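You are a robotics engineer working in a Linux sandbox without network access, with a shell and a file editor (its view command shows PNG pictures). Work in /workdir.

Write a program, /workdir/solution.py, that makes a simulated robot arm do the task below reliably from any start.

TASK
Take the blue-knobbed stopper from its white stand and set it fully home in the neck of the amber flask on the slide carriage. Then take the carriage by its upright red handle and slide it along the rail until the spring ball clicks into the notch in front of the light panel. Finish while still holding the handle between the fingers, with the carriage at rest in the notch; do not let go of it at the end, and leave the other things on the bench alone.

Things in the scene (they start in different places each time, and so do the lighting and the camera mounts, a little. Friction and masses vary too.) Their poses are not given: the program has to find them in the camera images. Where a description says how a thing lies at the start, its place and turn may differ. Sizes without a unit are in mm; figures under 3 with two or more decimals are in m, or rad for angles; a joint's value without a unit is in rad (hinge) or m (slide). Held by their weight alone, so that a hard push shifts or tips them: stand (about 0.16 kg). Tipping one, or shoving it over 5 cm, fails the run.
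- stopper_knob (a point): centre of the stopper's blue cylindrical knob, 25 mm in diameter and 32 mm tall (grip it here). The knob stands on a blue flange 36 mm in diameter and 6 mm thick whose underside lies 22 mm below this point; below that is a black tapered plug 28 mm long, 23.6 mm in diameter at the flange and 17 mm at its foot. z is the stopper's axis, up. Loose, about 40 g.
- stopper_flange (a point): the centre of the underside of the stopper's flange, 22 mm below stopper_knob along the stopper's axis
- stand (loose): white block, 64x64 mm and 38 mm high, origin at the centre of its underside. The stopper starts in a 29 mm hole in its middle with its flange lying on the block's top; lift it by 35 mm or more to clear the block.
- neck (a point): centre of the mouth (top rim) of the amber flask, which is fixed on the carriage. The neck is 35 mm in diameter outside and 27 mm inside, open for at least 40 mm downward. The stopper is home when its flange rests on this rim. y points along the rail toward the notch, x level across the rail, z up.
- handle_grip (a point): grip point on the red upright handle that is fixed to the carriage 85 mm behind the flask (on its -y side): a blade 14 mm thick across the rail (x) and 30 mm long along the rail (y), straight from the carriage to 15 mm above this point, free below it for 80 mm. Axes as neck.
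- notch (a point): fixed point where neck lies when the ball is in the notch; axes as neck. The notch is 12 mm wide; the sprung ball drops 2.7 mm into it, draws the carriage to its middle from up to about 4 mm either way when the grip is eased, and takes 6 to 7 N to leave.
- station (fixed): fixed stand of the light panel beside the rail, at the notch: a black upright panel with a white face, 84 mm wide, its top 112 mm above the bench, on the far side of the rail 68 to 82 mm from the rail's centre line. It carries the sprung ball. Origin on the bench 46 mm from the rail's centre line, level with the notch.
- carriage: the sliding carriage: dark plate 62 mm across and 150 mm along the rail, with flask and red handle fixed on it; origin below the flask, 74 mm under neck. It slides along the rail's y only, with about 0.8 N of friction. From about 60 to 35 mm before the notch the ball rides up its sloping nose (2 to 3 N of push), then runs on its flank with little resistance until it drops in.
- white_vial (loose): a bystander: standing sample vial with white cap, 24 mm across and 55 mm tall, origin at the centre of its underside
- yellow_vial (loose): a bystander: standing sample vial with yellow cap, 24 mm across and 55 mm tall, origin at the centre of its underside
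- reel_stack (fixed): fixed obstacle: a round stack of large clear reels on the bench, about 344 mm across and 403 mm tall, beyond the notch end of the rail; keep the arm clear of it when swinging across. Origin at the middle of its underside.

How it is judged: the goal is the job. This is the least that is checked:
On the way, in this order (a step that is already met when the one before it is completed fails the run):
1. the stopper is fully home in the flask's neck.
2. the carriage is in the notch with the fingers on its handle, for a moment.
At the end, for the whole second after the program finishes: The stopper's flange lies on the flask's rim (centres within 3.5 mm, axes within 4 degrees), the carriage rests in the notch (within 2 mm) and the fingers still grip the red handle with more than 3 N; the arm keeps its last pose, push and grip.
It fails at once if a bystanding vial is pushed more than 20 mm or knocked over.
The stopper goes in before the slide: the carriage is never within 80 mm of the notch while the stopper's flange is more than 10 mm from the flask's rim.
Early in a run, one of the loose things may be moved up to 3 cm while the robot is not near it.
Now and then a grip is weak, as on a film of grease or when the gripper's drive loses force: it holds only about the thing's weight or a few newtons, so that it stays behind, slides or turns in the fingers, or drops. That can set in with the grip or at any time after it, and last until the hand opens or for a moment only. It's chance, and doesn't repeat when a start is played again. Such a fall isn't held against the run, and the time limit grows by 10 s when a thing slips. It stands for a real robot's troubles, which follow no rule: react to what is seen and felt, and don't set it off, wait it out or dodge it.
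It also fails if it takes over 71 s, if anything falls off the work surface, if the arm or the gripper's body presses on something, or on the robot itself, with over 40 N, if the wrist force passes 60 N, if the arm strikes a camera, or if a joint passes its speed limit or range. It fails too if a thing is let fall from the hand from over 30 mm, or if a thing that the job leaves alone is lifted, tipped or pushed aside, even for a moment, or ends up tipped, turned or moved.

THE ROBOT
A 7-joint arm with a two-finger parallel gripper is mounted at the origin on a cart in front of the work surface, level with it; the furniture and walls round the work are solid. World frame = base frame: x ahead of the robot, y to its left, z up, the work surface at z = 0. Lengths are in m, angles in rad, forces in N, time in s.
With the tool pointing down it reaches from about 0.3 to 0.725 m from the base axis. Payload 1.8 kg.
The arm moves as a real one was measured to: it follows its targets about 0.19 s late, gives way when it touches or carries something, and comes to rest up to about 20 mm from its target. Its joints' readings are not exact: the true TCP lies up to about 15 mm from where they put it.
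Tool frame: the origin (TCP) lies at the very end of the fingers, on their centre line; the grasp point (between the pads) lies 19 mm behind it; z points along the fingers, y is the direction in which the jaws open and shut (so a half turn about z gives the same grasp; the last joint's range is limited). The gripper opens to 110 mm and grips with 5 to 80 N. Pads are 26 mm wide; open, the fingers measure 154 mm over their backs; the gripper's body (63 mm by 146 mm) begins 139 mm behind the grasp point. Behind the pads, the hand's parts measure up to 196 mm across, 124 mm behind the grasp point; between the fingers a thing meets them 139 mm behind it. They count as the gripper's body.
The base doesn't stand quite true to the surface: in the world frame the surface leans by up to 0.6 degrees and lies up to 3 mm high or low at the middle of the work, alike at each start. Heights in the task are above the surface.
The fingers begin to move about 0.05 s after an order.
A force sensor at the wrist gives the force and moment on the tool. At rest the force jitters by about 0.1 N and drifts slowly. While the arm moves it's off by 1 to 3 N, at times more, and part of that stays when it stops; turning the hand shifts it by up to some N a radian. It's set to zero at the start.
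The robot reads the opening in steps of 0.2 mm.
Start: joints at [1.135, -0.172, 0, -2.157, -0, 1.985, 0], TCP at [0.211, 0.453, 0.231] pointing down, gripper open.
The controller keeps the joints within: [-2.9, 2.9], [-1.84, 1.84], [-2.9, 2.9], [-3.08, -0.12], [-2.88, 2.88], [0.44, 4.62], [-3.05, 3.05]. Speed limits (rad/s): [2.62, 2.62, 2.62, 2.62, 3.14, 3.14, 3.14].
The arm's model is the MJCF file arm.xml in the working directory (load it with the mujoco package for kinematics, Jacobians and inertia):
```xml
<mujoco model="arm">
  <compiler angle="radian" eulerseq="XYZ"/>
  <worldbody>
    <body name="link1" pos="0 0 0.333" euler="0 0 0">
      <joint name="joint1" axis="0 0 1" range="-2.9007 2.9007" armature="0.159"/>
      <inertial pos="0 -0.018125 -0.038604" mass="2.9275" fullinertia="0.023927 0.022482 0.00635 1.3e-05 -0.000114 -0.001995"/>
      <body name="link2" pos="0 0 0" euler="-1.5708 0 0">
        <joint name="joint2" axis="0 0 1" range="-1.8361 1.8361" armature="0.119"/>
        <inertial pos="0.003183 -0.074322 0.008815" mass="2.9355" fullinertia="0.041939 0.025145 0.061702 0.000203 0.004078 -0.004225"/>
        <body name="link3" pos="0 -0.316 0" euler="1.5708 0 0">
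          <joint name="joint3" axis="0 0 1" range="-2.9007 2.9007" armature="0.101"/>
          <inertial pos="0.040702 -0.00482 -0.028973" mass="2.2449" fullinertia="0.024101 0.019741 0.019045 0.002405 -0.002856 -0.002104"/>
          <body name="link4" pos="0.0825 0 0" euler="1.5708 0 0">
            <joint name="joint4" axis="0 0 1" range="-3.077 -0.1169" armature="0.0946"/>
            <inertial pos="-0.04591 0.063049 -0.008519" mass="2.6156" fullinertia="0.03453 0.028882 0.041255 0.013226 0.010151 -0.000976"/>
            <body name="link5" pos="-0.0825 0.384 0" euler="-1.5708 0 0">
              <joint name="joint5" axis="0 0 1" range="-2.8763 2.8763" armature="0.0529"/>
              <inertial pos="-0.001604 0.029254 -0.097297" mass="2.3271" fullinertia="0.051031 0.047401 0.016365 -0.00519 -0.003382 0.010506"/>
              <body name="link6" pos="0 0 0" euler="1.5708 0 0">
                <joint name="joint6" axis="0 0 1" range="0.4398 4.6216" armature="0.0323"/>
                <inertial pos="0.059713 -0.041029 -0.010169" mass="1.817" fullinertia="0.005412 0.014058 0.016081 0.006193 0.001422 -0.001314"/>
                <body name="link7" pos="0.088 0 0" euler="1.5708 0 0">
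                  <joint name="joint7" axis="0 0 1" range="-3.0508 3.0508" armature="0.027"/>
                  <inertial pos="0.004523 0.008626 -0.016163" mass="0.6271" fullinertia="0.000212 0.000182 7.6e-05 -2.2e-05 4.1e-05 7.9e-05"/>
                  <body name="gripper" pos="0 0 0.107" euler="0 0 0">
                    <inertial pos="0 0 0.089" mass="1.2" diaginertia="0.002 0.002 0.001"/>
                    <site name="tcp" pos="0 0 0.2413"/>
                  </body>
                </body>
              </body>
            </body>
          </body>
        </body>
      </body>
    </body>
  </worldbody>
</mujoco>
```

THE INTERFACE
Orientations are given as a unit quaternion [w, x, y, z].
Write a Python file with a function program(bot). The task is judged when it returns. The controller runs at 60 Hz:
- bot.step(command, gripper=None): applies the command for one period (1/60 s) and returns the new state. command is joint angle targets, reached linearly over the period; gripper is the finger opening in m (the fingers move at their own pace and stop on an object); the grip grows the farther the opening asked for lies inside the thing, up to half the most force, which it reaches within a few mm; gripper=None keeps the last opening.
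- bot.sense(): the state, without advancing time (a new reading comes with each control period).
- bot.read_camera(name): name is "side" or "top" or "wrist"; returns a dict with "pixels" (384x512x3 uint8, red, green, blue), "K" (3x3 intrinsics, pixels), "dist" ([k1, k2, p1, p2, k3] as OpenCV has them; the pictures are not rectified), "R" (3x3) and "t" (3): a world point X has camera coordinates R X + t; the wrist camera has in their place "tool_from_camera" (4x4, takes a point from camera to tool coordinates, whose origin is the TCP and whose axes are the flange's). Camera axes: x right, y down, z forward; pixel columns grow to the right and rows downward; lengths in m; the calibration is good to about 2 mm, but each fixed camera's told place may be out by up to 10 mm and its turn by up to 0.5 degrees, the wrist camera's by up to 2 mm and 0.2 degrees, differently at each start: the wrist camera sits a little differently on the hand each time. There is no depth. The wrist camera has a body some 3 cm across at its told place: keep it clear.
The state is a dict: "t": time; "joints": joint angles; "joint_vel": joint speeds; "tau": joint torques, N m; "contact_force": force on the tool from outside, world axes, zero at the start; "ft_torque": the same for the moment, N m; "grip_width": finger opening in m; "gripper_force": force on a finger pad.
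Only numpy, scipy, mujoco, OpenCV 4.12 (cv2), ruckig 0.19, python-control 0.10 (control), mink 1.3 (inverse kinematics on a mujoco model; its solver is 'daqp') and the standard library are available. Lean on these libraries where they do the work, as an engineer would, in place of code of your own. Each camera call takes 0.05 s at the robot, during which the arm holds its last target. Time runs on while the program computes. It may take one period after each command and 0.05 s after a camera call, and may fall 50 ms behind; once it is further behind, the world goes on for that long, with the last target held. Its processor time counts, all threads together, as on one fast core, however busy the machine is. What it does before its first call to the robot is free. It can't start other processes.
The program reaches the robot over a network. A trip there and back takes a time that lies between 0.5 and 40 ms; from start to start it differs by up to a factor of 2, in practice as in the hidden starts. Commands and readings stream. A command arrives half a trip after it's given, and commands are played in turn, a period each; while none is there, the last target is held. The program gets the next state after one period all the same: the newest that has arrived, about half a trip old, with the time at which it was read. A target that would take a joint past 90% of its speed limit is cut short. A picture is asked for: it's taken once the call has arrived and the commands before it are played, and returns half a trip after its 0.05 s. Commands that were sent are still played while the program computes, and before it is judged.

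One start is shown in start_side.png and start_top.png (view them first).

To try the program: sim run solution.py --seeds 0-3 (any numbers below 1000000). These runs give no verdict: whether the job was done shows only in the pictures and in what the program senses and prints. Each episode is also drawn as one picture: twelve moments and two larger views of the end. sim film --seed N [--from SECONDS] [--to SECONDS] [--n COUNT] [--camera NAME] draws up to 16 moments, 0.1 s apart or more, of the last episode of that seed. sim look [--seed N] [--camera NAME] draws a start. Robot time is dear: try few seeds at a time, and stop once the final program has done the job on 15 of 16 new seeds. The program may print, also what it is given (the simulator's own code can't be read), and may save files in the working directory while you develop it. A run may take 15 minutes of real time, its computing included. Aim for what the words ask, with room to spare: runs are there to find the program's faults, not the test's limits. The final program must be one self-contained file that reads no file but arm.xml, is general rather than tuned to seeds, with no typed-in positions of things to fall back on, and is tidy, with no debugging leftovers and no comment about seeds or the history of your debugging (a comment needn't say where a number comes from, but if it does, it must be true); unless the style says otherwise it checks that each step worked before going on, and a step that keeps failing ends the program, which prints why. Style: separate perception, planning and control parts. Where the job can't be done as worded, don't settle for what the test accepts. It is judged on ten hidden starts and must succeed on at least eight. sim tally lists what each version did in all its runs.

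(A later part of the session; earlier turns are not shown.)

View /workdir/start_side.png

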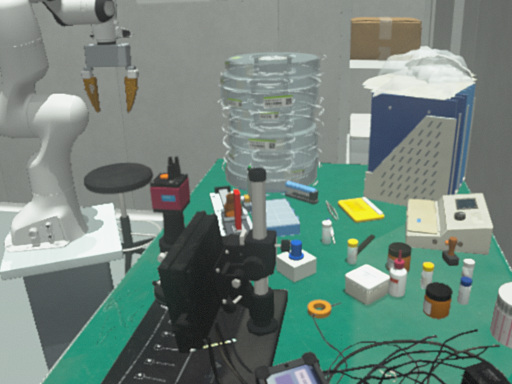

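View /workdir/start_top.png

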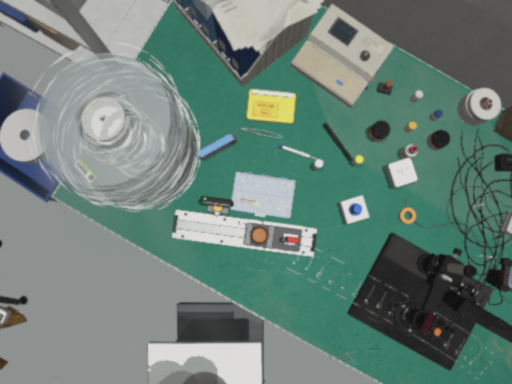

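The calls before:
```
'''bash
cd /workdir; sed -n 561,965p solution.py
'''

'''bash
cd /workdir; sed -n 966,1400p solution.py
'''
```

```text
    if angle_between(start[:2, 3], goal[:2, 3]) < 0.8:
        return None
    middle = unit(unit(start[:2, 3]) + unit(goal[:2, 3])) * SWING_RADIUS
    return np.r_[middle, max(start[2, 3], goal[2, 3])]


def handle_grasp(slide):
    return hand_at(slide, *(HANDLE_GRIP - GRASP_DEPTH * UP))


@dataclass
class Grasp:
    kind: str
    tool: np.ndarray        # in the stopper's frame
    width: float
    opening: float          # on the way down

    def half_turned(self):
        return Grasp(self.kind, self.tool @ pose_of(rotation=turn([0, 0, np.pi])), self.width, self.opening)


def knob_grasp(pitch=0.0):
    """Jaws along the stopper's x; the hand pitched from its axis towards its y."""
    along_axis = -0.016 + TIP_CLEARANCE + PAD_HALF_WIDTH * np.sin(pitch)
    past_axis = max(0.0, 0.015 - TIP_CLEARANCE - PAD_HALF_WIDTH * abs(np.cos(pitch)))
    tool = pose_of((0, -past_axis, along_axis), turn([-pitch, 0, 0]) @ HAND_AXES)
    return Grasp("knob", tool, KNOB_WIDTH, 0.036 if pitch else 0.05)


def end_grasp(tilt):
    """From straight above, by both ends: this fits where the stopper lies alongside something."""
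    axes = turn([-tilt, 0, 0]) @ HAND_AXES @ turn([0, 0, np.pi / 2])
    return Grasp("ends", pose_of((0, -0.009, 0.016 - STOPPER_LENGTH / 2), axes), STOPPER_LENGTH, STOPPER_LENGTH + 0.014)


LEANING_GRASP = knob_grasp(MOST_LEAN)


def tilt_of(stopper):
    return angle_between(stopper[:3, 2], UP)


def with_level_jaws(stopper):
    """The pose of a tilted stopper, turned about its own axis so that x is level and y is above."""
    axis = stopper[:3, 2]
    level = unit(np.cross(UP, axis))
    return pose_of(stopper[:3, 3], np.c_[level, np.cross(axis, level), axis])


def tool_for_gap(slide, held, heading, gap):
    """The tool pose that holds the stopper upright with its flange `gap` above the rim."""
    return slide.neck @ pose_of(UP * (KNOB_OVER_FLANGE + gap), turn(UP * heading)) @ np.linalg.inv(held)


def carry_via(slide, start, goal):
    """A point that leads the hanging stopper round the handle, if the straight way is too near."""
    a, b = place(np.linalg.inv(slide.neck), [start[:3, 3], goal[:3, 3]])
    clearance, front = 0.055, HANDLE_GRIP[1] + 0.015
    if a[1] > front or abs(np.interp(front, [a[1], b[1]], [a[0], b[0]])) > clearance:
        return None
    return place(slide.neck, (np.copysign(clearance, a[0]), front, b[2]))


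class RescuePlanner:
    """Plans the leaning grasps and insertions that a fallen stopper needs.

    A stopper on its side is gripped with the hand leaning over its knob. Half a turn of the wrist
    then stands it upright, and it goes into the neck with the hand still leaning.
    """

    # Spheres (x, y, z, radius) in the tool frame. A finger's y is measured from its pad.
    BODY = np.array([(0, -0.062, -0.165, 0.036), (0, 0.062, -0.165, 0.036), (0, 0, -0.175, 0.040),
                     (0.064, 0, -0.221, 0.025), (0, 0, -0.250, 0.060), (0, 0, -0.340, 0.100)])
    FINGER = np.array([(0, 0.003, -0.012, 0.013), (0, 0.009, -0.055, 0.017), (0, 0.015, -0.100, 0.021)])
    SMALL_THINGS_HEIGHT = 0.06
    BASE_RADIUS = 0.22
    MARGIN = 0.01

    def __init__(self, bench, slide, stand, kinematics, joints):
        self.bench, self.slide, self.kinematics, self.joints = bench, slide, kinematics, joints
        # Upright posts (x, y, top, radius): the flask, the handle, the light panel and the stand.
        self.posts = np.array([(*slide.neck[:3, 3], 0.024),
                               (*place(slide.neck, (0, HANDLE_GRIP[1], HANDLE_TOP)), 0.017),
                               (*place(slide.notch, (0.075, 0, 0.015)), 0.043),
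                               (*stand[:2], slide.bench_height + 0.038, 0.045)])
        # The map overstates tall things: an upright hand may come as near them as it does at the stand.
        at_stand = pose_of(stand, hand_at(slide)[:3, :3])
        self.least_upright_gap = min(0.0, self.gap(at_stand, self.BODY)) - self.MARGIN

    def fingers(self, opening):
        finger = self.FINGER + (0, opening / 2, 0, 0)
        return np.r_[finger, finger * (1, -1, 1, 1)]

    def gap(self, tool, spheres, small_things=True):
        """The least gap between these spheres and the things on the bench, or the robot's base."""
        centres, radii = place(tool, spheres[:, :3]), spheres[:, 3]
        to_anything, to_tall = self.bench.room(centres)
        offsets = centres[:, None] - self.posts[:, :3]
        beside_posts = np.hypot(offsets[..., 0], offsets[..., 1]) - self.posts[:, 3]
        to_posts = np.hypot(beside_posts.clip(0), offsets[..., 2].clip(0)).min(1)
        distances = [to_tall, to_posts, np.hypot(*centres[:, :2].T) - self.BASE_RADIUS]
        if small_things:
            above = centres[:, 2] - self.slide.bench_height - self.SMALL_THINGS_HEIGHT
            distances.append(np.hypot(to_anything, above.clip(0)))
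        return (np.min(distances, axis=0) - radii).min()

    def hand_gap(self, stopper, grasp):
        return self.gap(stopper @ grasp.tool, np.r_[self.BODY, self.fingers(grasp.opening)])

    def reachable(self, tool):
        return self.kinematics.reach(tool, self.joints) is not None

    def safe_upright(self, tool):
        return self.gap(tool, self.BODY) > self.least_upright_gap and self.reachable(tool)

    def can_lean(self, stopper):
        """Whether the lying stopper can be given the leaning grasp where it is."""
        return self.hand_gap(stopper, LEANING_GRASP) > self.MARGIN / 2 and self.reachable(stopper @ LEANING_GRASP.tool)

    def best_grasp(self, stopper, grasps, views, blocked):
        """Of these near-upright grasps, the one with the barest mat under its fingertips.

        Kinds of grasp listed in `blocked` come last.
        """
        def merit(grasp):
            tool = stopper @ grasp.tool
            tip = box((-0.012, 0, 0.012), grasp.opening / 2 + np.array([0, 0.004, 0.008]), (0.0,))
            tips = place(tool, np.r_[tip, tip * (1, -1, 1)])
            bare = np.any([view.shows_mat(tips) for view in views], axis=0).mean()
            squeeze = min(0.0, self.gap(tool, self.fingers(grasp.opening), small_things=False))
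            wrist_turn = abs(self.kinematics.reach(tool, self.joints)[6] - self.joints[6])
            return bare + squeeze / 0.02 - 0.02 * wrist_turn - 2 * blocked.count(grasp.kind)

        grasps = [g for grasp in grasps for g in (grasp, grasp.half_turned()) if self.safe_upright(stopper @ g.tool)]
        if not grasps:
            raise Failure("the stopper lies where the hand can't safely reach it")
        return max(grasps, key=merit)

    def resting_place(self, near, grasp):
        """Where on the bare mat, and which way round, to lay the stopper for the leaning grasp."""
        ticks = np.arange(-0.3, 0.3, 0.02)
        spots = box(near[0] + ticks, near[1] + ticks, (self.slide.bench_height + 0.015,))
        spots = spots[(self.bench.room(spots)[0] > 0.04) & (np.abs(np.hypot(*spots[:, :2].T) - 0.52) < 0.13)]
        plug = np.r_[place(np.linalg.inv(LEANING_GRASP.tool), (0, 0, -0.04)), 0.015]
        spheres, options = np.vstack([self.BODY, self.fingers(LEANING_GRASP.opening), plug]), []
        for spot, heading in itertools.product(spots, np.arange(16) * np.pi / 8):
            pose = pose_of(spot, turn(UP * heading) @ turn([RESTING_TILT, 0, 0]))
            room = self.gap(pose @ LEANING_GRASP.tool, spheres)
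            if room > self.MARGIN:
                options.append((room, pose))
        for _, pose in sorted(options, key=lambda option: -option[0]):
            if self.hand_gap(pose, grasp) > 0 and self.reachable(pose @ grasp.tool) and self.can_lean(pose):
                return pose
        raise Failure("there is no room on the bench to stand the fallen stopper up")

    def insertion_heading(self, grasp):
        """The turn about the neck that leaves the leaning hand enough room."""
        held = np.linalg.inv(grasp.tool)
        tools = {heading: tool_for_gap(self.slide, held, heading, 0.0) for heading in np.arange(-12, 12) * np.pi / 12}
        rooms = {heading: self.gap(tool, self.BODY) for heading, tool in tools.items()}
        for heading in sorted(tools, key=lambda heading: 0.02 * abs(heading) - min(rooms[heading], 0.07)):
            if rooms[heading] > self.MARGIN and self.reachable(tools[heading]):
                return heading
        raise Failure("there is no room for the hand to lean beside the flask")


class Path:
    """A jerk-limited run from rest to rest along `shape(share)`, with share going from 0 to 1."""

    def __init__(self, shape, length, speed, acceleration):
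        self.shape, self.length = shape, max(length, 1e-6)
        self.generator = ruckig.Ruckig(1, DT)
        self.input, self.output = ruckig.InputParameter(1), ruckig.OutputParameter(1)
        self.input.target_position = [self.length]
        self.input.max_velocity, self.input.max_acceleration = [speed], [acceleration]
        self.input.max_jerk = [8 * acceleration]

    def brake(self):
        self.input.control_interface = ruckig.ControlInterface.Velocity
        self.input.max_acceleration = [3 * self.input.max_acceleration[0]]
        self.input.max_jerk = [6 * self.input.max_jerk[0]]

    def __iter__(self):
        result = ruckig.Result.Working
        while result == ruckig.Result.Working:
            result = self.generator.update(self.input, self.output)
            self.output.pass_to_input(self.input)
            yield self.shape(min(self.output.new_position[0] / self.length, 1.0))


def tool_path(start, goal, speed, acceleration, via=None):
    """Tool poses on a straight line, or on a curve through one point."""
    points = np.array([start[:3, 3], *([] if via is None else [via]), goal[:3, 3]])
    lengths = np.r_[0, np.cumsum(np.linalg.norm(np.diff(points, axis=0), axis=1) + 1e-6)]
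    curve = make_interp_spline(lengths / lengths[-1], points, k=len(points) - 1)
    rotation = turn_between(start, goal)
    length = max(lengths[-1], 0.25 * np.linalg.norm(rotation))
    return Path(lambda share: pose_of(curve(share), turn(share * rotation) @ start[:3, :3]), length, speed, acceleration)


def joint_path(start, goal):
    """Joint angles on a straight line; the last joint may go fastest, as it moves the least mass."""
    length = np.max(np.abs(goal - start) / (0.9, 0.9, 0.9, 0.9, 1.4, 1.4, 2.2))
    return Path(lambda share: start + share * (goal - start), length, 1.0, 2.2)


# ======================================================================================
# Control
# ======================================================================================

class Servo:
    """Makes the soft, sticky arm follow a joint reference.

    The arm acts as a spring and damper to its target, partly in joint space and partly at the
    flange, so a wanted torque becomes an offset of the target. The constants were fitted to
    logged moves; an integrator takes up what they miss.
    """

    JOINT_STIFFNESS = np.diag([40.0, 30, 50, 25, 35, 25, 10])
    JOINT_DAMPING = np.diag([5.2, 7.0, 5.0, 5.8, 3.0, 2.4, 1.3])
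    FLANGE_STIFFNESS = np.diag([400.0, 400, 400, 15, 15, 15])
    FLANGE_DAMPING = np.diag([36.0, 36, 36, 1.7, 1.7, 1.7])
    FRICTION = np.array([0.85, 0.45, 0.74, 0.87, 0.8, 0.6, 0.37])
    FRICTION_PER_LOAD = np.array([0, 0.02, 0, 0, 0, 0, 0])
    FRICTION_SHARE = 0.92           # compensating all of it would make the joints hunt
    UNMODELLED_WEIGHT = 3.4
    DELAY_TICKS = 7
    PROPORTIONAL_GAIN = 0.5
    INTEGRAL_GAIN = np.array([300.0, 300, 200, 250, 150, 120, 60])
    DEADBAND = np.array([0.5, 0.5, 1.0, 0.5, 1.5, 1.0, 2.5]) * 1e-3

    def __init__(self, bot, kinematics):
        self.bot, self.kinematics = bot, kinematics
        self.state = bot.sense()
        self.reference = self.joints
        self.velocity = np.zeros(7)
        self.history = deque([self.reference] * self.DELAY_TICKS, maxlen=self.DELAY_TICKS)
        self.direction = np.zeros(7)
        self.lean = np.zeros(7)
        self.integral = np.zeros(7)
        self.forces = deque([self.state["contact_force"]], maxlen=5)

    @property
    def joints(self):
        return self.state["joints"] + self.kinematics.reading_offsets

    @property
    def force(self):
        return np.mean(self.forces, axis=0)

    def recalibrate(self, reading_offsets):
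        """Adopt new reading offsets without moving the arm."""
        change = reading_offsets - self.kinematics.reading_offsets
        self.kinematics.reading_offsets = reading_offsets
        self.reference = self.reference + change
        self.history = deque([past + change for past in self.history], maxlen=self.DELAY_TICKS)

    def relax(self):
        """Take the joints' present angles as the reference, so that the arm stops pressing."""
        self.reference, self.velocity = self.joints, np.zeros(7)
        self.history.extend([self.reference] * self.DELAY_TICKS)

    def step(self, reference, gripper=None, touching=False):
        """One period. When `touching`, errors aren't fought, so the arm stays a soft spring."""
        velocity = (reference - self.reference) / DT
        acceleration = np.clip((velocity - self.velocity) / DT, -8, 8)
        flange, inertial, load = self.kinematics.dynamics(reference, velocity, acceleration)
        stiffness = self.JOINT_STIFFNESS + flange.T @ self.FLANGE_STIFFNESS @ flange
        damping = self.JOINT_DAMPING + flange.T @ self.FLANGE_DAMPING @ flange
        friction = self.FRICTION + self.FRICTION_PER_LOAD * np.abs(load)

        error = self.history[0] - self.joints
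        moving = np.abs(velocity) > 0.004
        if touching:
            trust = 0.0
            self.direction = np.where(moving, np.sign(velocity), 0.0)
        else:
            off = np.abs(error) > self.DEADBAND
            wish = velocity + 3.0 * error * off
            self.direction = np.where(moving | off, np.sign(wish), self.direction)
            trust = 1 / (1 + (np.abs(velocity).max() / 0.15) ** 2)
            self.integral += self.INTEGRAL_GAIN * np.clip(error, -0.004, 0.004) * off * trust * DT
            self.integral = np.clip(self.integral, -friction / 2, friction / 2)
        self.lean += np.clip(self.direction - self.lean, -0.5, 0.5)

        torque = (inertial + damping @ velocity + self.UNMODELLED_WEIGHT * flange[2]
                  + self.FRICTION_SHARE * friction * self.lean + self.integral)
        target = reference + np.linalg.solve(stiffness, torque) + self.PROPORTIONAL_GAIN * trust * error
        self.state = self.bot.step(target - self.kinematics.reading_offsets, gripper)
        self.reference, self.velocity = reference, velocity
        self.history.append(reference)
        self.forces.append(self.state["contact_force"])


class Arm:
    """Tool moves, the gripper and the cameras."""

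    BUMP_FORCE = 15.0
    SQUEEZE = 0.013         # asked-for opening inside the thing: enough for the full grip
    FIRM_GRIP = 33.0        # of the full 40 N; less means that the grip is failing

    def __init__(self, bot, kinematics):
        self.bot, self.kinematics = bot, kinematics
        self.servo = Servo(bot, kinematics)
        self.opening = self.state["grip_width"]
        self.mount_correction = np.zeros(3)

    @property
    def state(self):
        return self.servo.state

    @property
    def force(self):
        return self.servo.force

    @property
    def pose(self):
        return self.kinematics.tool_pose(self.servo.joints)

    @property
    def aim(self):
        return self.kinematics.tool_pose(self.servo.reference)

    def move(self, goal, speed=0.3, acceleration=0.7, via=None, until=None, touching=False):
        """Take the tool to `goal`. Returns False if `until()` came true and cut the move short."""
        path = tool_path(self.aim, goal, speed, acceleration, via)
        return self.follow(path, self.joints_for, until, touching)

    def reorient(self, goal, until=None):
        """As `move`, but joint by joint, for large turns in free space."""
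        joints = self.kinematics.reach(goal, self.servo.reference)
        if joints is None:
            raise Failure("the arm can't reach the pose it needs")
        return self.follow(joint_path(self.servo.reference, joints), lambda sample: sample, until, False)

    def joints_for(self, pose):
        return self.kinematics.solve(pose, self.servo.reference)

    def follow(self, path, to_joints, until, touching):
        start_force, bumped, stopped = self.force, False, False
        for sample in path:
            self.servo.step(to_joints(sample), self.opening, touching)
            bumped = bumped or np.linalg.norm(self.force - start_force) > self.BUMP_FORCE
            if not stopped and (bumped or (until and until())):
                stopped = True
                path.brake()
        if bumped:
            self.stop_pressing()
            raise Setback("the hand ran into something")
        return not stopped

    def lower(self, goal, speed, force, touching=False):
        """Go down to `goal`, or until something pushes back; then stop pressing and return False.

        The force sensor errs while the arm moves, so a contact counts only if it's felt at rest too.
        """
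        start = self.force
        for _ in range(3):
            if self.move(goal, speed, until=lambda: (self.force - start)[2] > force, touching=touching):
                return True
            self.hold(0.15, touching=True)
            if (self.force - start)[2] > force / 2:
                break
        self.stop_pressing()
        return False

    def hold(self, duration, touching=False):
        for _ in range(round(duration / DT)):
            self.servo.step(self.servo.reference, self.opening, touching)

    def settle(self, tolerance=0.003, patience=1.0):
        """Wait until the tool is still, and near its aim."""
        self.hold(0.15)
        for _ in range(round(patience / DT)):
            near = np.linalg.norm((self.pose - self.aim)[:3, 3]) < tolerance
            if near and np.abs(self.state["joint_vel"]).max() < 0.012:
                return
            self.hold(DT)

    def stop_pressing(self):
        self.servo.relax()
        self.hold(0.2, touching=True)

    def set_fingers(self, opening, touching=False, speed=0.15, wait=0.2):
        steps = max(1, round(abs(opening - self.opening) / speed / DT))
        for self.opening in np.linspace(self.opening, opening, steps + 1)[1:]:
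            self.hold(DT, touching)
        self.hold(wait, touching)

    def grip(self, width):
        self.set_fingers(min(self.opening, width + 0.010), touching=True, wait=0)
        self.set_fingers(width - self.SQUEEZE, touching=True, speed=0.045)
        return self.holds(width)

    def spans(self, width):
        """Whether the closed fingers are held apart by something of this width (the pads give a little)."""
        return self.opening < width and -0.009 < self.state["grip_width"] - width < 0.003

    def holds(self, width):
        return self.spans(width) and self.state["gripper_force"] > self.FIRM_GRIP

    def look(self, camera="wrist"):
        picture = self.bot.read_camera(camera)
        if camera == "wrist":
            picture = {**picture, "tool_from_camera": shifted(np.asarray(picture["tool_from_camera"]), self.mount_correction)}
```

```text
        return View(picture, self.bot.sense(), self.kinematics)

    def centre_wrist_camera(self):
        self.mount_correction[1] -= jaw_centre(self.look(), self.state["grip_width"])


# ======================================================================================
# The task
# ======================================================================================

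class Job:
    OPEN, WIDE_OPEN = 0.05, 0.11
    # Heights of the fingertips over the neck: clear of the handle, and clear with a stopper too.
    TRAVEL_HEIGHT, TURNING_HEIGHT = 0.075, 0.125

    def __init__(self, bot, kinematics):
        self.arm = Arm(bot, kinematics)
        self.top_view = None
        self.slide = None
        self.stand = None           # the knob's centre at the start
        self.stopper = None         # its pose when last seen
        self.pose_in_doubt = False  # whether it may have moved or tipped since
        self.grasp = knob_grasp()
        self.held = None            # its pose in the tool frame, while it's in the hand
        self.heading = 0.0          # of the hand about the neck, for the insertion
        self.search_views = []
        self.blocked_grasps = []    # the kinds of grasp at which a fingertip met something
        self.search_angles = itertools.cycle((0.0, 1.0, -1.0))  # so that a new search has new views

    def run(self):
        self.arm.centre_wrist_camera()
        self.attempt("finding the things", self.spot_things, tries=3)
        self.attempt("surveying the slide", self.survey, tries=2)
        self.attempt("seating the stopper", self.seat_stopper, tries=6)
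        self.attempt("sliding the carriage", self.slide_to_notch, tries=5)

    def say(self, message):
        print(f"[{self.arm.state['t']:5.1f} s] {message}")

    def attempt(self, name, step, tries):
        for _ in range(tries):
            try:
                step()
            except Setback as setback:
                reason = str(setback)
                self.say(f"{name}: {reason}")
            else:
                self.say(f"{name}: done")
                return
        raise Failure(f"{name} failed {tries} times, the last because {reason}")

    def at_least(self, pose, height):
        """The pose, raised if need be to this height over the neck."""
        return shifted(pose, max(0.0, self.slide.neck[2, 3] + height - pose[2, 3]) * UP)

    def rise(self, height):
        self.arm.move(self.at_least(self.arm.aim, height), speed=0.2)

    def travel_to(self, goal, until=None):
        """Up, across and down again; higher if the hand has to turn far or holds the stopper."""
        arm = self.arm
        turning = np.linalg.norm(turn_between(arm.aim, goal)) > 0.3
        height = self.TURNING_HEIGHT if turning or self.in_hand() else self.TRAVEL_HEIGHT
        across = arm.reorient if turning else arm.move
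        self.rise(height)
        if across(self.at_least(goal, height), until=until):
            arm.move(goal, speed=0.2, until=until)
        arm.settle()

    def update_slide(self, view):
        slide = relocate_slide(view, self.slide)
        if slide is None:
            raise Setback("the carriage can't be made out")
        self.slide = slide

    # ---- Survey ----------------------------------------------------------------------

    def spot_things(self):
        self.top_view = self.arm.look("top")
        self.slide, self.stand = spot_slide(self.top_view), spot_stopper_on_stand(self.top_view)
        if self.slide is None or self.stand is None:
            self.arm.hold(0.3)
            raise Setback(f"the top camera doesn't show the {'slide' if self.slide is None else 'stopper'}")

    def survey(self):
        """Look from three places; fit the slide and the arm's reading errors, and find the stopper."""
        arm, outlines = self.arm, []
        first = hand_at(self.slide, across=-0.02, along=0.01, up=0.125)
        second = hand_at(self.slide, across=0.01, along=-0.075, up=0.09)
        third = pose_of(self.stand + 0.13 * UP + 0.01 * self.slide.along, first[:3, :3])
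        for stop in (first, second, third):
            arm.move(stop, speed=0.45, acceleration=0.9, via=swing_via(arm.aim, stop))
            arm.settle(tolerance=0.01)
            view = arm.look()
            guess = (stop is first and spot_slide(view)) or self.slide
            outlines += trace_slide(view, guess)
            result = calibrate(outlines, guess, arm.kinematics.reading_offsets)
            if result is None:
                raise Setback("the wrist camera's views don't fit the slide")
            self.slide, offsets = result
            arm.servo.recalibrate(offsets)
        knob = spot_stopper_near(view, np.r_[self.stand[:2], self.slide.bench_height + KNOB_ON_STAND], within=0.07)
        if knob is None:
            raise Setback("the stopper isn't where the top camera showed it")
        self.stand, self.stopper = knob, pose_of(knob, self.slide.neck[:3, :3])

    # ---- The stopper -----------------------------------------------------------------

    def seat_stopper(self):
        if not self.in_hand():
            if self.pose_in_doubt:
                self.search_for_stopper()
                if self.is_home():
                    return
            self.fetch_stopper()
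        self.carry()
        self.insert()
        self.release_and_check()

    def is_home(self):
        in_neck = np.linalg.inv(self.slide.neck) @ self.stopper
        flange = place(in_neck, -KNOB_OVER_FLANGE * UP)
        return np.hypot(*flange[:2]) < 0.003 and abs(flange[2]) < 0.0045 and tilt_of(in_neck) < 0.06

    def rescue_planner(self):
        return RescuePlanner(BenchMap(self.top_view), self.slide, self.stand, self.arm.kinematics, self.arm.servo.reference)

    def search_for_stopper(self):
        """Find the stopper from above, then look from two sides to tell how it lies."""
        arm, last_seen, planner = self.arm, self.stopper[:3, 3], self.rescue_planner()

        def look_from(point, height):
            pose = pose_of((*point[:2], self.slide.neck[2, 3] + height), hand_at(self.slide)[:3, :3])
            retreats = (shifted(pose, distance * self.slide.along) for distance in (0.0, 0.03, 0.06))
            pose = next(filter(planner.safe_upright, retreats), None)
            if pose is None:
                raise Failure("the stopper lies where the hand can't safely look at it")
            self.travel_to(pose)
            return arm.look()

        self.rise(self.TRAVEL_HEIGHT)
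        arm.opening = self.WIDE_OPEN
        for place_to_look in (last_seen, self.stand, self.slide.neck[:3, 3]):
            view = look_from(place_to_look, self.TURNING_HEIGHT)
            knob = spot_stopper_near(view, np.r_[last_seen[:2], self.slide.bench_height + 0.04], within=0.35)
            if knob is not None:
                break
        else:
            raise Setback("the stopper is nowhere in sight")
        sideways = turn(UP * next(self.search_angles)) @ self.slide.neck[:3, 0]
        self.search_views = [look_from(knob + side * sideways, 0.1) for side in (0.035, -0.035)]
        stopper = locate_fallen_stopper(self.search_views, knob)
        if stopper is None:
            raise Setback("the stopper's pose can't be made out")
        self.stopper, self.pose_in_doubt = stopper, False

    def fetch_stopper(self):
        """Pick the stopper up by its knob; if it lies badly, first move it to where that can be done."""
        tilt = tilt_of(self.stopper)
        if tilt > RESTING_TILT + 0.5:
            raise Failure("the stopper stands on its head, where its knob can't be gripped")
        if tilt < 0.1:
            self.stopper, self.heading = pose_of(self.stopper[:3, 3], self.slide.neck[:3, :3]), 0.0
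            self.pick_up(knob_grasp(), tilt_spread=0.005)
            return
        planner = self.rescue_planner()
        self.stopper, grasp = with_level_jaws(self.stopper), LEANING_GRASP

        def best_of(*grasps):
            return planner.best_grasp(self.stopper, grasps, self.search_views, self.blocked_grasps)

        if tilt < MOST_LEAN + 0.4:
            grasp = best_of(knob_grasp(min(tilt, MOST_LEAN)))
        elif tilt > RESTING_TILT + 0.15 or not planner.can_lean(self.stopper):
            first_grasp = best_of(knob_grasp(tilt), end_grasp(tilt))
            resting_place = planner.resting_place(self.stopper[:3, 3], first_grasp)
            self.pick_up(first_grasp, tilt_spread=0.05)
            self.lay_down(resting_place)
        self.heading = planner.insertion_heading(grasp)
        self.pick_up(grasp, tilt_spread=0.1)

    def pick_up(self, grasp, tilt_spread):
        """Look closely, grip the stopper and lift it. If the grip is poor, put it back."""
        arm = self.arm
        self.pose_in_doubt, self.grasp = True, grasp
        arm.opening = max(self.OPEN, grasp.opening)
        self.travel_to(shifted(self.stopper @ grasp.tool, 0.05 * UP))
        stopper = locate_stopper([arm.look()], self.stopper, (0.006, 0.006, 0.003), (tilt_spread,) * 2)
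        if stopper is None:
            raise Setback("the stopper isn't as it was last seen")
        self.stopper, tool = stopper, stopper @ grasp.tool
        arm.opening = grasp.opening
        arm.move(shifted(tool, 0.035 * UP), speed=0.08)
        if arm.lower(tool, speed=0.045, force=4.0):
            arm.settle(tolerance=0.0012)
        elif (arm.pose - tool)[2, 3] > 0.005:
            self.blocked_grasps.append(grasp.kind)
            self.rise(self.TRAVEL_HEIGHT)
            raise Setback("a fingertip met something on the way to the stopper")
        tool = arm.aim
        if not (arm.grip(grasp.width) and self.lift()):
            if self.in_hand():
                arm.lower(tool, speed=0.08, force=4.0)
                arm.hold(0.15, touching=True)
            self.let_go()
            raise Setback("the grip on the stopper was poor")

    def let_go(self):
        self.arm.set_fingers(self.grasp.opening, touching=True, speed=0.1)

    def lift(self):
        """Lift straight up to carrying height. Returns whether the stopper came along firmly."""
        arm, start = self.arm, self.arm.aim

        def failing():
            return not arm.holds(self.grasp.width)

        self.held = np.linalg.inv(arm.pose) @ self.stopper
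        self.measure_held(arm.look(), spread=(0.002, 0.003, 0.002))
        arm.move(shifted(start, 0.015 * UP), speed=0.08, until=failing)
        arm.hold(0.15)
        if self.measure_held(arm.look()) > 0.0045 or failing():
            return False
        height = max(self.tool_for_gap(CARRY_GAP)[2, 3], arm.aim[2, 3])
        return arm.move(shifted(start, (height - start[2, 3]) * UP), speed=0.15, acceleration=0.5, until=failing)

    def measure_held(self, view, spread=(0.002, 0.001, 0.012)):
        """Update the stopper's pose in the hand; returns how far it has moved there."""
        tool = view.tool_pose()
        stopper = locate_stopper([view], tool @ self.held, spread, (0.1, 0.005))
        if stopper is None:
            return np.inf
        before, self.held = self.held, np.linalg.inv(tool) @ stopper
        return np.linalg.norm((self.held - before)[:3, 3])

    def in_hand(self):
        return self.arm.spans(self.grasp.width)

    def dropped(self):
        return not self.in_hand()

    def check_still_held(self):
        if self.dropped():
            self.stopper = self.arm.pose @ self.held
            raise Setback("the stopper fell from the fingers")

    def lay_down(self, resting_place):
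        arm, down = self.arm, resting_place @ np.linalg.inv(self.held)
        self.travel_to(shifted(down, 0.015 * UP), until=self.dropped)
        self.check_still_held()
        arm.lower(shifted(down, -0.015 * UP), speed=0.025, force=3.0, touching=True)
        self.stopper = pose_of((arm.pose @ self.held)[:3, 3], resting_place[:3, :3])
        self.let_go()
        self.rise(self.TRAVEL_HEIGHT)
        self.say("the stopper is laid down for a better grip")

    def tool_for_gap(self, gap):
        return tool_for_gap(self.slide, self.held, self.heading, gap)

    def carry(self):
        """Bring the stopper over the neck, and measure both afresh in one picture."""
        arm, hover = self.arm, self.tool_for_gap(CARRY_GAP)
        if np.linalg.norm(turn_between(arm.aim, hover)) > 0.3:
            self.travel_to(hover, until=self.dropped)
        else:
            arm.move(hover, speed=0.25, acceleration=0.5, via=carry_via(self.slide, arm.aim, hover), until=self.dropped)
            arm.settle()
        view = arm.look()
        self.check_still_held()
        if self.measure_held(view) == np.inf and not arm.holds(self.grasp.width):
            raise Setback("the stopper is slipping, and its pose in the hand can't be made out")
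        self.slide = relocate_slide(view, self.slide) or self.slide

    def insert(self):
        """Lower the plug into the neck until the flange presses on the rim."""
        arm = self.arm
        arm.move(self.tool_for_gap(PLUG_LENGTH + 0.006), speed=0.06)
        arm.settle(tolerance=0.0015, patience=0.6)
        self.check_still_held()
        if arm.lower(self.tool_for_gap(0.005), speed=0.04, force=4.0):
            arm.hold(0.15)
            arm.lower(self.tool_for_gap(-0.018), speed=0.015, force=3.5, touching=True)
        gap = (arm.pose - self.tool_for_gap(0.0))[2, 3]
        if gap > 0.008:
            arm.move(shifted(arm.aim, (CARRY_GAP - gap) * UP), speed=0.08)
            raise Setback(f"the plug stuck with the flange {1000 * gap:.0f} mm above the rim")

    def release_and_check(self):
        """Let go, and see from two sides that the flange lies on the rim."""
        arm = self.arm
        arm.set_fingers(self.OPEN, touching=True)
        self.stopper = self.slide.neck @ pose_of(KNOB_OVER_FLANGE * UP)
        self.travel_to(hand_at(self.slide, along=0.01, up=self.TRAVEL_HEIGHT))
        ahead = arm.look()
        self.travel_to(hand_at(self.slide, along=HANDLE_GRIP[1], up=self.TRAVEL_HEIGHT))
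        behind = arm.look()
        self.update_slide(behind)
        stopper = locate_stopper([ahead, behind], self.stopper, (0.01, 0.01, 0.01), (0.1, 0.1))
        if stopper is not None:
            self.stopper = stopper
        if stopper is None or not self.is_home():
            raise Setback("the stopper isn't home")

    # ---- The carriage ----------------------------------------------------------------

    def slide_to_notch(self):
        arm = self.arm
        self.take_handle()
        if self.slide.travel > 0.025:
            self.push_carriage(self.slide.travel - 0.02, speed=0.06)
        for _ in range(3):
            if abs(self.slide.travel) > 0.001:
                # The soft arm lags by a few mm under the ball's drag; the notch stops any excess.
                self.push_carriage(self.slide.travel + np.copysign(0.003, self.slide.travel), speed=0.015)
        arm.hold(0.3, touching=True)
        self.update_slide(arm.look())
        if abs(self.slide.travel) > 0.0013:
            raise Setback(f"the carriage rests {1000 * self.slide.travel:.1f} mm from the notch")
        if not arm.holds(HANDLE_WIDTH):
            raise Setback("the grip on the handle weakened")

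    def take_handle(self):
        arm = self.arm
        arm.set_fingers(self.OPEN, touching=True)
        if arm.aim[2, 3] > self.slide.neck[2, 3] + HANDLE_TOP:
            self.travel_to(hand_at(self.slide, along=HANDLE_GRIP[1], up=self.TRAVEL_HEIGHT))
        self.update_slide(arm.look())
        arm.move(handle_grasp(self.slide), speed=0.1)
        arm.settle(tolerance=0.001)
        if not arm.grip(HANDLE_WIDTH):
            raise Setback("the grip on the handle was poor")

    def push_carriage(self, distance, speed):
        """Move the carriage along the rail, stop pressing, and see where it is."""
        arm, before = self.arm, self.arm.pose
        arm.move(shifted(before, distance * self.slide.along), speed=speed, touching=True,
                 until=lambda: not arm.holds(HANDLE_WIDTH))
        arm.hold(0.3, touching=True)
        arm.stop_pressing()
        self.slide = self.slide.advanced((arm.pose - before)[:3, 3] @ self.slide.along)
        self.update_slide(arm.look())
        slip = (arm.pose - handle_grasp(self.slide))[:3, 3] @ self.slide.along
        if abs(slip) > 0.006 or not arm.holds(HANDLE_WIDTH):
            raise Setback("the handle slipped in the fingers")


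def program(bot):
    kinematics = Kinematics()
    try:
        Job(bot, kinematics).run()
    except Failure as failure:
        print(f"Stopped: {failure}")
```

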